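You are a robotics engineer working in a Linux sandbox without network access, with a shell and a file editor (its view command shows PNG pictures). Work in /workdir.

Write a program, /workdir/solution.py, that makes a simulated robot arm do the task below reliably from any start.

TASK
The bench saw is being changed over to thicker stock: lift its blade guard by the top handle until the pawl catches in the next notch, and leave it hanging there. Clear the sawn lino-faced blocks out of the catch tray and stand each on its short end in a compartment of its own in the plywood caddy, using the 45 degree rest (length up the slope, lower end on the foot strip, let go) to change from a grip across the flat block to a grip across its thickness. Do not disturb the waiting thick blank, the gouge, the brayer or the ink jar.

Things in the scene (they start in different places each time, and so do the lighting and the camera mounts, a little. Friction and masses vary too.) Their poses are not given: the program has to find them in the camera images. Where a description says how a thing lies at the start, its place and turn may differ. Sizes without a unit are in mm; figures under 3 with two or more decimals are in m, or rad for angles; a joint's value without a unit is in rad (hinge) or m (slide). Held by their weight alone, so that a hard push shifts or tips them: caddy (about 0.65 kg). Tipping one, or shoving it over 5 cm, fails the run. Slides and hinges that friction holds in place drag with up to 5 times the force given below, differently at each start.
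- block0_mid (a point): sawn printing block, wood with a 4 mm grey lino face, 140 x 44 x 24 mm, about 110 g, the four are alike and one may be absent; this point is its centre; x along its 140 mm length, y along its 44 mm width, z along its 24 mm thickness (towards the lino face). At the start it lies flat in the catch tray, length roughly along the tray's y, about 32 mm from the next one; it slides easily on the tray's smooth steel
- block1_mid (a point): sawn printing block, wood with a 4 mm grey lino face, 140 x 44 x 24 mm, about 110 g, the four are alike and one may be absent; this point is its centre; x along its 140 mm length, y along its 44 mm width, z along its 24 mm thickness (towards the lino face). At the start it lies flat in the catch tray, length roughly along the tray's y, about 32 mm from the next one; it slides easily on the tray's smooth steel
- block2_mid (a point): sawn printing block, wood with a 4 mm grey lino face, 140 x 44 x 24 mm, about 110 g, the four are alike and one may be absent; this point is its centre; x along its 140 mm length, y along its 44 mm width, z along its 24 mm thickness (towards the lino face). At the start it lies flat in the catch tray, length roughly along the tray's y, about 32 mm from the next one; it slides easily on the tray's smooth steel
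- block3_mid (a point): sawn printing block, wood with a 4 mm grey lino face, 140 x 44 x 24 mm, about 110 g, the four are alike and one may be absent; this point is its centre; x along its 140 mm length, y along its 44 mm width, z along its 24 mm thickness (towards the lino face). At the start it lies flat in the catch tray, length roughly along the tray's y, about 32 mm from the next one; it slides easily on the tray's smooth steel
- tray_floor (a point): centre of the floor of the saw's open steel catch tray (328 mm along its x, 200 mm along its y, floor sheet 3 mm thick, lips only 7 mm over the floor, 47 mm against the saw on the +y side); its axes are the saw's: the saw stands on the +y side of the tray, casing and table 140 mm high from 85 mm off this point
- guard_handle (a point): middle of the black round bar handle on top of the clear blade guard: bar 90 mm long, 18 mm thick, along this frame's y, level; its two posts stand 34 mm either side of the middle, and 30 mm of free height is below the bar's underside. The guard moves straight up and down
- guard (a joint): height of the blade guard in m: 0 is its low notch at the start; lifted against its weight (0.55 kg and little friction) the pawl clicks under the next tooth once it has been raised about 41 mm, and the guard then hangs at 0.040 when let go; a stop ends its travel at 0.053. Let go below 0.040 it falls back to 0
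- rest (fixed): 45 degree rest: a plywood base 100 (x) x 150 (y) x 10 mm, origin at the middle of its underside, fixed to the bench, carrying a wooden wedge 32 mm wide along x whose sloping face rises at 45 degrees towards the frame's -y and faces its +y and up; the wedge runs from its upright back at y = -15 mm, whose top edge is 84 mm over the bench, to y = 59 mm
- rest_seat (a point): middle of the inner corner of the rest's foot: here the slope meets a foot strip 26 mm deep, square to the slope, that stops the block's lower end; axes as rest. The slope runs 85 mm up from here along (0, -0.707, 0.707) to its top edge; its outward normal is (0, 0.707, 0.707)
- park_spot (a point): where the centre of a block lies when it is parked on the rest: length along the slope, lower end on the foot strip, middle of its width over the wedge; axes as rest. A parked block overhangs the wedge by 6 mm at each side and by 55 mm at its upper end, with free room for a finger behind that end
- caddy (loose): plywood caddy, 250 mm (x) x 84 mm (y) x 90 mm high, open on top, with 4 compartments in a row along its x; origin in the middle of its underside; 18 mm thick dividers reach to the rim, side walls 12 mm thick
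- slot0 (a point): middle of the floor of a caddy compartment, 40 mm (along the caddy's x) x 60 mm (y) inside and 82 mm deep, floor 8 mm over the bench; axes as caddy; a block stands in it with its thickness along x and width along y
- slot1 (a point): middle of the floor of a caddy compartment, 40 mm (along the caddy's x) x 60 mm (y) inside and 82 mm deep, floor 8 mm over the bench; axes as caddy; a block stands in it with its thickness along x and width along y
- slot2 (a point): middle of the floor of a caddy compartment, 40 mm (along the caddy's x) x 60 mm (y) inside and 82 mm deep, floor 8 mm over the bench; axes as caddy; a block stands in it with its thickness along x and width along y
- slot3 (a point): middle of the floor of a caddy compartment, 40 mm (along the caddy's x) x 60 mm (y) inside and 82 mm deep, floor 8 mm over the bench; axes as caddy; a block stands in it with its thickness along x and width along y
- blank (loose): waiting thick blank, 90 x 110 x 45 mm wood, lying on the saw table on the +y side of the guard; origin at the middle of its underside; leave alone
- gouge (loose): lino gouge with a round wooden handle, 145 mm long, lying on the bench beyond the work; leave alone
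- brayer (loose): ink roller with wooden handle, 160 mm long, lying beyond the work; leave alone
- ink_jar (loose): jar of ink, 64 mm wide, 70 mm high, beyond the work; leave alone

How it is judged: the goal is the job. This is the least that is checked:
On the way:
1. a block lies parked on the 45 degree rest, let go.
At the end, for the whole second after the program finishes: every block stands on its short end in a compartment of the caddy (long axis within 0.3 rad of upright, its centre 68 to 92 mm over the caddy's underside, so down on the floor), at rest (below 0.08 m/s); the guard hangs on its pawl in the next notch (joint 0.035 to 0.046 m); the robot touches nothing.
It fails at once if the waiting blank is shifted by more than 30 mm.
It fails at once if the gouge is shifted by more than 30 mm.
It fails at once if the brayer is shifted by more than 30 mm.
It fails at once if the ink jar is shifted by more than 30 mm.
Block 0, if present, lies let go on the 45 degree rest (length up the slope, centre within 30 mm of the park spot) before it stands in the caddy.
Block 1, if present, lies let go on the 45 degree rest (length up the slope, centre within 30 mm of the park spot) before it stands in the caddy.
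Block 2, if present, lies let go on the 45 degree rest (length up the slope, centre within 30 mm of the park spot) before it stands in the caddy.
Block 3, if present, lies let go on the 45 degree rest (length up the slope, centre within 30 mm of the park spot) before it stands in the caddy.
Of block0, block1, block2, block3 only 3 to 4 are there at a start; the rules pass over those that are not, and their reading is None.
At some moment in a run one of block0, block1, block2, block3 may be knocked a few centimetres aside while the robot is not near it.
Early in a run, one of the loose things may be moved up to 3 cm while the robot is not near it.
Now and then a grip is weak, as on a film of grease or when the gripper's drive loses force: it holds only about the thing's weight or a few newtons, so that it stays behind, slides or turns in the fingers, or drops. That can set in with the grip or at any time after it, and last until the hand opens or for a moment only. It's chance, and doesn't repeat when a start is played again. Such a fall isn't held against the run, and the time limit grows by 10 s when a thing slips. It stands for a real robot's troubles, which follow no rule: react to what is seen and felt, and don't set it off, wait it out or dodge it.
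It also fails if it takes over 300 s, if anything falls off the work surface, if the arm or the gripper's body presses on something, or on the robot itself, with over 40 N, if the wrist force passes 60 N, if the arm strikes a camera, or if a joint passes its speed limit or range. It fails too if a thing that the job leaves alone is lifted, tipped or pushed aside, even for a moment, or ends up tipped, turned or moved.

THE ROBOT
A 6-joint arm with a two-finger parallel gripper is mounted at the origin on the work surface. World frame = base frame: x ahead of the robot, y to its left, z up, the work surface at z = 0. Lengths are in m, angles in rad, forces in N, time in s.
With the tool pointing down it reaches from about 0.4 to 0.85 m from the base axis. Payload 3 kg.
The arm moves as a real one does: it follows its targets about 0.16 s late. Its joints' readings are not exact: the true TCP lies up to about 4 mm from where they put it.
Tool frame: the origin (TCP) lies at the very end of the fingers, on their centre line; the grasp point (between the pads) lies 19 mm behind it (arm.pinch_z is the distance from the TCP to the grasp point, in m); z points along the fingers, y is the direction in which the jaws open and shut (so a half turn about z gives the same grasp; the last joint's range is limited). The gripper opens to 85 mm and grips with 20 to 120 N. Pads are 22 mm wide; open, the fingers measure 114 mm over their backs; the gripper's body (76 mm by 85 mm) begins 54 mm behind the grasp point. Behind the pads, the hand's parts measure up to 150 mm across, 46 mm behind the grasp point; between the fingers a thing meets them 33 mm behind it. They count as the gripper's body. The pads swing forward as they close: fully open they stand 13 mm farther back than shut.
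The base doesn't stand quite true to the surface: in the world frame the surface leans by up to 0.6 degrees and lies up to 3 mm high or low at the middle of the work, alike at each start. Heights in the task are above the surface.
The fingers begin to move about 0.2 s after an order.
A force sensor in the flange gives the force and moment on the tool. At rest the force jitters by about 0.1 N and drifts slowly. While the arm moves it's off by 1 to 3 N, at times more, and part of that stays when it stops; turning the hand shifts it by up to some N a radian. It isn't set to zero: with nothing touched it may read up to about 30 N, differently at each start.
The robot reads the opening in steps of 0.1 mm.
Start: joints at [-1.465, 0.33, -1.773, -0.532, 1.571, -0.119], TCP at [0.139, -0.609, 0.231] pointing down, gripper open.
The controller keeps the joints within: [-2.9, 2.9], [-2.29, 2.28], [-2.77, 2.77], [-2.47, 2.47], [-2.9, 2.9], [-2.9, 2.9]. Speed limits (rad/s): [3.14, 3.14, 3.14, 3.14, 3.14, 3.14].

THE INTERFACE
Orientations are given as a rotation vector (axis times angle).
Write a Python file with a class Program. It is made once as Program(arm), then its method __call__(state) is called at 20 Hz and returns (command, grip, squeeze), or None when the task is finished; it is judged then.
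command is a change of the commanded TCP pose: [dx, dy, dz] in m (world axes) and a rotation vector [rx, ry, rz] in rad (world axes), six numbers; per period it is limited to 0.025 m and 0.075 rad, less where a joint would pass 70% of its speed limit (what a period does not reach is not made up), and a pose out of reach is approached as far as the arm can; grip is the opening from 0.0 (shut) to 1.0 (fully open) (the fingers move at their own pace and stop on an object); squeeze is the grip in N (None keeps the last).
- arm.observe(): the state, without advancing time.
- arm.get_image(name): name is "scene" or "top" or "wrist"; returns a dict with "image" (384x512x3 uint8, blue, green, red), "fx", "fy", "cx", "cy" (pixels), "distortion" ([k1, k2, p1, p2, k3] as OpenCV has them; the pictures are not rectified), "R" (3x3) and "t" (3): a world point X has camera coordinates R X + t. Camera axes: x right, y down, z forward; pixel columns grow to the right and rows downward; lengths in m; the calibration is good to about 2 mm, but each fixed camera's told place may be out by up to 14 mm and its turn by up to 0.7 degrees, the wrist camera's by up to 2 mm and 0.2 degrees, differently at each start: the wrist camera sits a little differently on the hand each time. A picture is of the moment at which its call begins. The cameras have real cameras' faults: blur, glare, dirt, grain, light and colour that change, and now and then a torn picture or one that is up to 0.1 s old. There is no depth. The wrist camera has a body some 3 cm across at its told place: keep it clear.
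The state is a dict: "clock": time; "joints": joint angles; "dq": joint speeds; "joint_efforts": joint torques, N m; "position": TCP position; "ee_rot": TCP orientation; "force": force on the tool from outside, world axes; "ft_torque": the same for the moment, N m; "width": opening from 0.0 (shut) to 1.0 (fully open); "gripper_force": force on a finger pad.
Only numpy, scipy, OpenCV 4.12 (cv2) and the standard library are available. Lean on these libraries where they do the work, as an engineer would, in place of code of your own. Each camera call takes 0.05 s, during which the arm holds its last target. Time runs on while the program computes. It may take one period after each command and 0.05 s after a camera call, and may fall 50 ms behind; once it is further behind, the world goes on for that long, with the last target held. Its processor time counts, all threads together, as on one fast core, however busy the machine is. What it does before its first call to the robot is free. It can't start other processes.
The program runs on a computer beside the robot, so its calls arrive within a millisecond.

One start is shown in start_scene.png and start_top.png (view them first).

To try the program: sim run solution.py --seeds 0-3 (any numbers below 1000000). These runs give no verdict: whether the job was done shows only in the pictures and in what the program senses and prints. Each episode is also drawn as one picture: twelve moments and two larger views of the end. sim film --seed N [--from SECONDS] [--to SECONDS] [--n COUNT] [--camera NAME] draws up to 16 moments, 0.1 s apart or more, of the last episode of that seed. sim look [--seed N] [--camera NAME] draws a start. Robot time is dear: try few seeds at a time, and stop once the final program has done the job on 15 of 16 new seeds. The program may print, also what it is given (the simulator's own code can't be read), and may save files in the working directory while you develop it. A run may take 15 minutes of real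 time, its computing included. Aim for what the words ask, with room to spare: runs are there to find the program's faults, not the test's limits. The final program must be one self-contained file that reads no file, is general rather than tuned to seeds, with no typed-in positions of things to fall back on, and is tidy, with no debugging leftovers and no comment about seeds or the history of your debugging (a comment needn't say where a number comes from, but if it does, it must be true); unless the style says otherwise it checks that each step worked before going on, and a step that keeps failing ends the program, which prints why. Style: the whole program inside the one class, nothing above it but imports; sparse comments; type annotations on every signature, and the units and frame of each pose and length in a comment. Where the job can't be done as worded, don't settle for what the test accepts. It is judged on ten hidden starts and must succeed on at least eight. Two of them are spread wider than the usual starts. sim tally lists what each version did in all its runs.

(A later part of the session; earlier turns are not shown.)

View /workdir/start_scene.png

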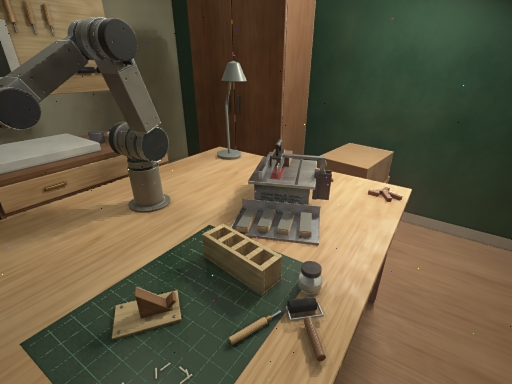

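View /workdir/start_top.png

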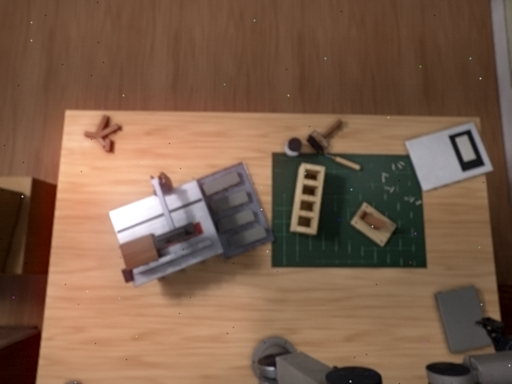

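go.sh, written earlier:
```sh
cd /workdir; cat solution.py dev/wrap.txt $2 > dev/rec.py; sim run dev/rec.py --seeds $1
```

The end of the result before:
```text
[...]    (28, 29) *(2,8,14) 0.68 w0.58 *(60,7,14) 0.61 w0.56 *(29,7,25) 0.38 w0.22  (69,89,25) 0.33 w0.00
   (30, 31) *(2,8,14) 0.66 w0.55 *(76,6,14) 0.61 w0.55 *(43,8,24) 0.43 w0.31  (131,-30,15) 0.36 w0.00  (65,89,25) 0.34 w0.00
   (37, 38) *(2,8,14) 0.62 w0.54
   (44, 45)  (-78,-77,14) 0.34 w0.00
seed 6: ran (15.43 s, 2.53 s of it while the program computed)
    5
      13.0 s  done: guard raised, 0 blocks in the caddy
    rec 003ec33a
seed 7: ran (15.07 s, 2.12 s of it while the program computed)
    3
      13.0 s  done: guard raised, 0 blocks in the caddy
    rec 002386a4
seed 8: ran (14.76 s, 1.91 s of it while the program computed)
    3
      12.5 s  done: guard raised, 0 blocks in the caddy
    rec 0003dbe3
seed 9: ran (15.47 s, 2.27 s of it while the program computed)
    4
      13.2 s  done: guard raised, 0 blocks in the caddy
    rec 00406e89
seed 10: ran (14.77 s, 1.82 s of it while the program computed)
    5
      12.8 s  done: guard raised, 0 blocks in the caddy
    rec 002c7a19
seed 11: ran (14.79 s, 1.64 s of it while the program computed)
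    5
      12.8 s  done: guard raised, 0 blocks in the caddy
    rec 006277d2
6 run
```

```bash
cd /workdir && wc -l solution.py && sed -n 1,330p solution.py
```

```bash
cd /workdir && sed -n 330,640p solution.py
```

```bash
cd /workdir && sed -n 640,1000p solution.py
```

```bash
cd /workdir && for f in dev/go.sh dev/wrap.txt dev/inj.txt dev/hem.txt dev/look.txt dev/tray.py dev/lib.py dev/show.py dev/peak.py dev/trace.py; do echo "=== $f"; cat $f; done; ls; ls data dev; sim tally
```

```text
1090 solution.py
import itertools
from collections.abc import Generator, Iterable, Sequence
from operator import itemgetter
from typing import Any

import cv2
import numpy as np
from numpy.typing import ArrayLike
from scipy.ndimage import maximum_filter
from scipy.spatial.transform import Rotation


class Program:
    """Raises the saw's guard, then moves each block from the tray over the rest into the caddy.

    Lengths are in m, angles in rad and forces in N, and poses (4x4) and points are in the world
    frame, unless a comment says otherwise. A solid is a box: (pose of its centre, half sizes).
    A tool pose is that of the TCP. Things are found by fitting their edges to wrist pictures.
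    """

    class Setback(Exception):
        """A step did not work and may be tried again."""

    PERIOD = 0.05  # s
    TIME_LIMIT = 297.0  # s
    # m: shoulder height, upper arm, forearm, wrist link, sideways offset, wrist to TCP
    LINKS = (0.27552, 0.3619, 0.31484, 0.23202, 0.07419, 0.2269)
    JOINT_RANGE = np.array([2.9, 2.28, 2.77, 2.47, 2.9, 2.9])  # rad
    STROKE = 0.085  # m, jaws fully open
    LIGHT, FIRM = 20.0, 45.0  # N, squeeze while the thing gripped cannot give way, and for carrying
    CREEP = 0.017  # m/s, wherever a contact may come
    HEADROOM = 0.075  # m over the bench, kept free on the way for the things to leave alone
    HALF = np.array([0.070, 0.022, 0.012])  # m, half sizes of a block in its own frame
    SLOTS = (-0.087, -0.029, 0.029, 0.087)  # m along the caddy's x
    HANDLE = (-0.025, 0.204, 0.266)  # m, saw frame (on the bench under the tray's centre), guard low
    NOTCH = 0.040  # m, rise of the guard
    WORK = ((0.56, 0.0, 0.0), (0.30, 0.62))  # m, centre and half sizes of the bench area searched
    MIX = np.array([[1 / 3, 1 / 3, 1 / 3], [-1.5, 0, 1.5], [-1, 2, -1]], np.float32)  # BGR to brightness, warmth, green
    FAINT, SEEN, SURE = 0.35, 0.42, 0.5  # least edge scores (0 to 1), for the more and the less expected
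    # Expected errors of a start pose, in the thing's own frame: m along x, y, z, rad about them
    UPRIGHT = (0.02, 0.02, 0.0003, 0.001, 0.001, 0.2)
    FREE = (0.02, 0.02, 0.02, 0.2, 0.2, 0.2)

    def __init__(self, arm: Any) -> None:
        cv2.setNumThreads(1)
        self.arm = arm
        self.make_models()
        self.state: dict = {}
        self.target = np.eye(4)  # commanded tool pose
        self.opening = self.STROKE  # m, commanded
        self.squeeze = self.LIGHT
        self.tare = np.zeros(3)  # N, world axes
        self.saw = self.rest = self.caddy = np.eye(4)
        self.eye = np.zeros(3)  # m, the wrist camera in the tool frame
        self.eye_error = 0.0  # m along the tool's y, from the camera's told place to its true one
        self.first_views: list[dict] = []
        self.loose: list[np.ndarray] = []  # poses of the blocks outside the caddy and the hand
        self.stowed: dict[int, np.ndarray] = {}  # slot: pose of its block
        self.held: np.ndarray | None = None  # pose of the held block in the tool frame
        self.held_width = 0.0  # m
        self.missed: list[np.ndarray] = []  # points where a pick has failed
        self.fumbled = False  # whether a block may have got away uncounted
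        self.total = 3  # blocks known to be there
        self.steps = self.run()

    def __call__(self, state: dict) -> tuple | None:
        self.state = state
        if state["clock"] > self.TIME_LIMIT:
            self.report("giving up: out of time")
            return None
        return next(self.steps, None)

    # ---------------------------------------------------------------- the job

    def run(self) -> Generator:
        self.target = self.chain(self.state["joints"])[0]
        self.calibrate()
        try:
            yield from self.persist(self.locate, 3)
            yield from self.persist(self.raise_guard, 5)
            yield from self.clear_tray()
            self.report(f"done: guard raised, {len(self.stowed)} blocks in the caddy")
        except self.Setback as why:
            self.report(f"giving up: {why}")
        yield from self.pause(4)

    def report(self, text: str) -> None:
        print(f"{self.state['clock']:6.1f} s  {text}")

    def persist(self, step: Any, tries: int) -> Generator:
        for _ in range(tries):
            try:
                return (yield from step())
            except self.Setback as why:
                self.report(str(why))
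                yield from self.withdraw()
        raise self.Setback(f"{step.__name__} failed {tries} times")

    def calibrate(self) -> None:
        """Finds the wrist camera's sideways mounting error from its picture of the open fingers."""
        view, tool = self.snap(), self.tool()
        view["free"][:] = 1
        self.eye = self.apply(np.linalg.inv(tool), view["eye"])
        seen, score = self.fit(self.fingers, tool, [view], (0.002, 0.003, 0.002, 1e-5, 1e-5, 1e-5), 5)
        if score > self.SEEN:
            self.eye_error = np.clip((np.linalg.inv(seen) @ tool)[1, 3], -0.003, 0.003)

    def survey(self) -> Generator:
        views = []
        bearings = (-0.65, -0.2, 0.22, 0.62)  # rad about the base
        for bearing in bearings[::-1 if self.target[1, 3] > 0 else 1]:
            tcp = (0.54 * np.cos(bearing), 0.54 * np.sin(bearing), 0.37)  # m, world
            views.append((yield from self.look(self.pose(tcp, (0, 0, bearing)) @ self.down)))
        return views

    def locate(self) -> Generator:
        views = yield from self.survey()
        self.saw = self.find(self.saw_model, views, *self.WORK, np.arange(0, 2 * np.pi, 0.05))
        self.rest = self.find(self.rest_model, views, *self.WORK, np.arange(0, 2 * np.pi, 0.07))
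        self.caddy = self.find(self.caddy_model, views, *self.WORK, np.arange(-np.pi / 2, np.pi / 2, 0.05))
        self.first_views = views

    def raise_guard(self) -> Generator:
        low = self.saw @ self.pose(self.HANDLE)
        turns = [self.pose((0, 0, -0.016), (0, 0, a)) @ self.down for a in (-np.pi / 2, np.pi / 2)]
        grip = next((g for g in turns if self.solve(low @ g) is not None), turns[0])  # tool in handle frame
        hover = self.lifted(low @ grip, 0.095)
        handle, raised = self.see_guard((yield from self.look(hover, 0.055)))
        if raised:
            return
        tool = handle @ grip
        yield from self.descend(tool, [(0.034, 0.12), (0, 0.05)], "the guard's handle")
        yield from self.clamp(0.018)
        gripped = self.state["position"][2]
        yield from self.hoist(gripped + self.NOTCH - 0.008, 0.05)
        yield from self.hoist(gripped + self.NOTCH + 0.005, 0.02)
        yield from self.pause(6)
        yield from self.hoist(gripped + self.NOTCH + 0.005, -0.02)
        yield from self.release(0.055)
        yield from self.slide(hover, 0.15, 15)
        if not self.see_guard((yield from self.look(hover, 0.055)))[1]:
            raise self.Setback("the guard did not stay up")
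        self.report("guard hangs in the next notch")

    def clear_tray(self) -> Generator:
        setbacks, trouble = 0, None
        while True:
            try:
                yield from self.take_stock(trouble)
                if not self.loose:
                    return
                block = yield from self.choose_block()
                if not self.is_parked(block):
                    yield from self.pick(block, self.parkings())
                    block = yield from self.park()
                yield from self.stow(block)
                setbacks, trouble = 0, None
            except self.Setback as why:
                self.report(str(why))
                yield from self.recover()
                setbacks, trouble, self.fumbled = setbacks + 1, self.state["position"], True
                if setbacks >= 6:
                    raise self.Setback(f"{setbacks} setbacks in a row, the last being: {why}") from why

    def take_stock(self, trouble: np.ndarray | None) -> Generator:
        """Accounts for every block; `trouble` is the point where the last try went wrong, if it did."""
        at_rest, at_caddy = (trouble is not None and np.linalg.norm(trouble[:2] - thing[:2, 3]) < 0.25
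                             for thing in (self.rest, self.caddy))
        if at_rest:
            yield from self.check_rest()
        if any(map(self.is_parked, self.loose)):
            return
        yield from self.check_tray()
        self.total = min(4, max(self.total, len(self.loose) + len(self.stowed)))
        if not self.loose or at_caddy and self.missing():
            yield from self.check_caddy()
        last_sweep = self.fumbled and not self.loose and len(self.stowed) < 4
        if last_sweep or self.missing() and (trouble is not None or not self.loose):
            yield from self.find_stray()
            if self.missing() and not self.loose:
                raise self.Setback("a block is missing and cannot be found")

    def missing(self) -> bool:
        return len(self.loose) + len(self.stowed) < self.total

    def choose_block(self) -> Generator:
        """Pose of the block to move next: strays first, then the easiest in the tray."""
        for _ in range(4):
            costs = []
            for block in self.loose:
                if self.is_parked(block):
                    return block
                if plan := self.plan_grasp(block, self.parkings()):
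                    way = np.linalg.norm(block[:3, 3] - self.rest[:3, 3])
                    costs.append((plan[0] + 0.5 * way + 3 * self.in_tray(block) + 2 * self.misses(block), block))
            if costs:
                return min(costs, key=itemgetter(0))[1]
            yield from self.make_room()
        raise self.Setback("no block has room for the fingers")

    def park(self) -> Generator:
        """Lays the held block on the rest and returns its pose there."""
        hover = self.lifted(self.plan_place(self.held, self.parkings())[1], 0.07)
        self.see_held((yield from self.look(hover)))
        _, tool, spot = self.plan_place(self.held, self.parkings())
        tool = self.pose(0.003 * (self.rest @ self.seat)[:3, 0]) @ tool  # meet the slope before the foot strip
        yield from self.travel(self.lifted(tool, 0.06), 0.2)
        yield from self.descend(tool, [(0.022, 0.08), (0.012, self.CREEP)], "the rest")
        gap = yield from self.touch_down(tool)
        yield from self.release(self.held_width + 0.026)
        self.loose.append(spot)
        yield from self.slide(self.target @ self.pose((0, 0, -0.06)), 0.18, 15)
        self.report(f"block let go on the rest, {1000 * gap:+.1f} mm from the expected height")
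        return spot

    def stow(self, block: np.ndarray) -> Generator:
        free = [i for i in (3, 2, 1, 0) if i not in self.stowed]
        if not free:
            raise self.Setback("no compartment is free")
        slot = free[0]
        yield from self.pick(block, self.standings(slot), by_end=True)
        rise = 0.107  # m: brings the block's lower end 25 mm over the rim
        tool = self.plan_place(self.held, self.standings(slot))[1]
        view = yield from self.look(self.lifted(tool, rise) @ self.pose((-0.075, 0, 0)))
        self.see_held(view)
        self.see_caddy([view])
        _, tool, spot = self.plan_place(self.held, self.standings(slot))
        yield from self.descend(tool, [(rise, 0.11), (0.094, 0.06), (0.074, self.CREEP)], "the caddy's rim")
        if (yield from self.slide(self.lifted(tool, 0.04), 0.07)) and (yield from self.slide(self.lifted(tool, 0.006), self.CREEP)):
            yield from self.touch_down(tool)
        gap = self.state["position"][2] - tool[2, 3]
        yield from self.release(self.held_width + 0.015)
        self.stowed[slot] = spot
        yield from self.settle()
        yield from self.slide(self.lifted(self.target, 0.085), 0.1, 10)
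        self.stowed[slot], score = self.see_standing([(yield from self.look(self.target))], slot)
        if score < self.FAINT:
            del self.stowed[slot]
            raise self.Setback("the block is not seen standing in its compartment")
        self.report(f"block stands in compartment {slot}, let go {1000 * gap:+.1f} mm from the expected height")

    def pick(self, block: np.ndarray, spots: list, by_end: bool = False) -> Generator:
        """Grips the block so that it can be put at one of the poses `spots`, and lifts it clear."""
        back = 0.062 if by_end else 0.09  # m from the grasp along the fingers
        for looks in range(3):
            plan = self.plan_grasp(block, spots, by_end)
            if not plan:
                raise self.Setback("the block has no room for the fingers")
            _, tool, opening, size, depth = plan
            hover = tool @ self.pose((0, 0, -back))
            turn, shift = self.difference(hover, self.target)
            if looks and np.linalg.norm(turn) < 0.12 and np.linalg.norm(shift) < 0.025:
                break
            block = self.see_block(block, (yield from self.look(hover, opening)))
            if by_end and not self.is_parked(block):
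                raise self.Setback("the block does not lie parked on the rest")
        if by_end:
            tool = self.pose(0.002 * (self.rest @ self.seat)[:3, 2]) @ tool  # rather lift the block than press it on the wedge
        yield from self.travel(tool @ self.pose((0, 0, -depth - 0.007)), 0.2)
        self.opening = opening
        try:
            yield from self.descend(tool, [(0, 0.04 if by_end else self.CREEP)], "the block")
            yield from self.clamp(size)
        except self.Setback:
            self.missed.append(block[:3, 3])
            raise
        self.loose = [b for b in self.loose if b is not block]
        self.held, self.held_width = np.linalg.inv(self.tool()) @ block, self.width()
        self.held[1, 3] = 0
        rise = max(0.05, self.HEADROOM + 0.02 - self.apply(block, self.corners)[:, 2].min())
        ways = [self.lifted(self.target @ self.pose((x, 0, 0)), rise) for x in (0, 0.02, -0.02, 0.04, -0.04)]
        clear = ways[np.argmax([min(self.room(way, size, self.obstacles(), self.held), 0.022) for way in ways])]
        yield from self.slide(self.lifted(self.target, 0.016), 0.06, 45)
        self.squeeze = self.FIRM
        yield from self.pause(3)
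        if self.state["gripper_force"] < self.LIGHT / 2:
            self.held = None
            yield from self.slide(self.lifted(tool, 0.003), 0.04)
            raise self.Setback("the grip is too weak to carry the block")
        if not (yield from self.slide(clear, 0.12, 25)):
            raise self.Setback("the block is caught on something")

    def make_room(self) -> Generator:
        """Shifts one of the hemmed-in blocks to where the fingers fit round it."""
        options = []
        for block, quarter, flip in itertools.product(self.loose, range(4), (0, np.pi)):
            others, top = self.obstacles(without=block), self.apply(block, self.corners)[:, 2].max()
            # Frame on the bench under the block, with y the way it is to go
            way = self.pose((*block[:2, 3], 0), (0, 0, self.yaw(block) + quarter * np.pi / 2))
            hand = self.down @ self.pose(turn=(0, 0, flip))
            if not self.in_tray(block):
                act, lengths = self.push, (0.03, 0.06, 0.09, 0.12, 0.16)
                tool = way @ self.pose((0, -0.028 - self.HALF[1 - quarter % 2], 0.012)) @ hand
            elif quarter % 2 == 0:
                act, lengths = self.drag, (0.01, 0.016, 0.022)
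                tool = way @ self.pose((0, -0.016, top), (-0.1, 0, 0)) @ hand
            else:
                continue
            for length in (0, *lengths):
                shift = self.pose(length * way[:3, 1])
                moved = shift @ block
                if (self.room(self.lifted(shift @ tool, 0.003), 0.03 * self.in_tray(block), others) < 0.002
                        or length and self.distance(self.apply(moved, self.corners * (1, 0.8, 0.2)), others).min() < 0
                        or np.hypot(*moved[:2, 3]) > max(np.hypot(*block[:2, 3]) + 0.025, 0.6)):
                    break
                grips = [self.pose((*moved[:2, 3], top - 0.013), (0, 0, self.yaw(block) + a)) @ self.down for a in (0, np.pi)]
                room = max(self.room(grip, 0.062, others) for grip in grips)
                if length:
                    merit = min(room, 0.01) - 0.01 * length - 1e-4 * np.abs(self.solve(tool, 0) - self.state["joints"]).sum()
                    options.append((merit, act, block, tool, shift[:3, 3]))
        if not options:
            raise self.Setback("no block has room for the fingers, and none can be shifted")
        _, act, block, tool, shift = max(options, key=itemgetter(0))
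        self.report(f"shifting a hemmed-in block by {1000 * np.linalg.norm(shift):.0f} mm")
        yield from act(block, tool, shift)

    def drag(self, block: np.ndarray, tool: np.ndarray, shift: np.ndarray) -> Generator:
        """Slides a block over the tray by opening the jaws with one fingertip pressed on its top."""
        start = 0.026  # m: from this opening on, the fingertips draw back as they open
        self.opening, self.squeeze = start, self.LIGHT
        yield from self.travel(self.lifted(tool, 0.07))
        yield from self.descend(tool, [(0.012, 0.1)], "the block")
        yield from self.settle()
        for _ in range(220):
            push = self.state["force"][2] - self.tare[2]
            self.opening += 0.001 * (push > 1.5)
            if self.opening > start + 2 * np.linalg.norm(shift) + 0.002 or push > 30 or self.target[2, 3] < tool[2, 3] - 0.016:
                break
            yield from self.tick(self.lifted(self.target, -0.00025 * (push < 5)))
        yield from self.slide(self.lifted(self.target, 0.1), 0.12, np.inf)
```

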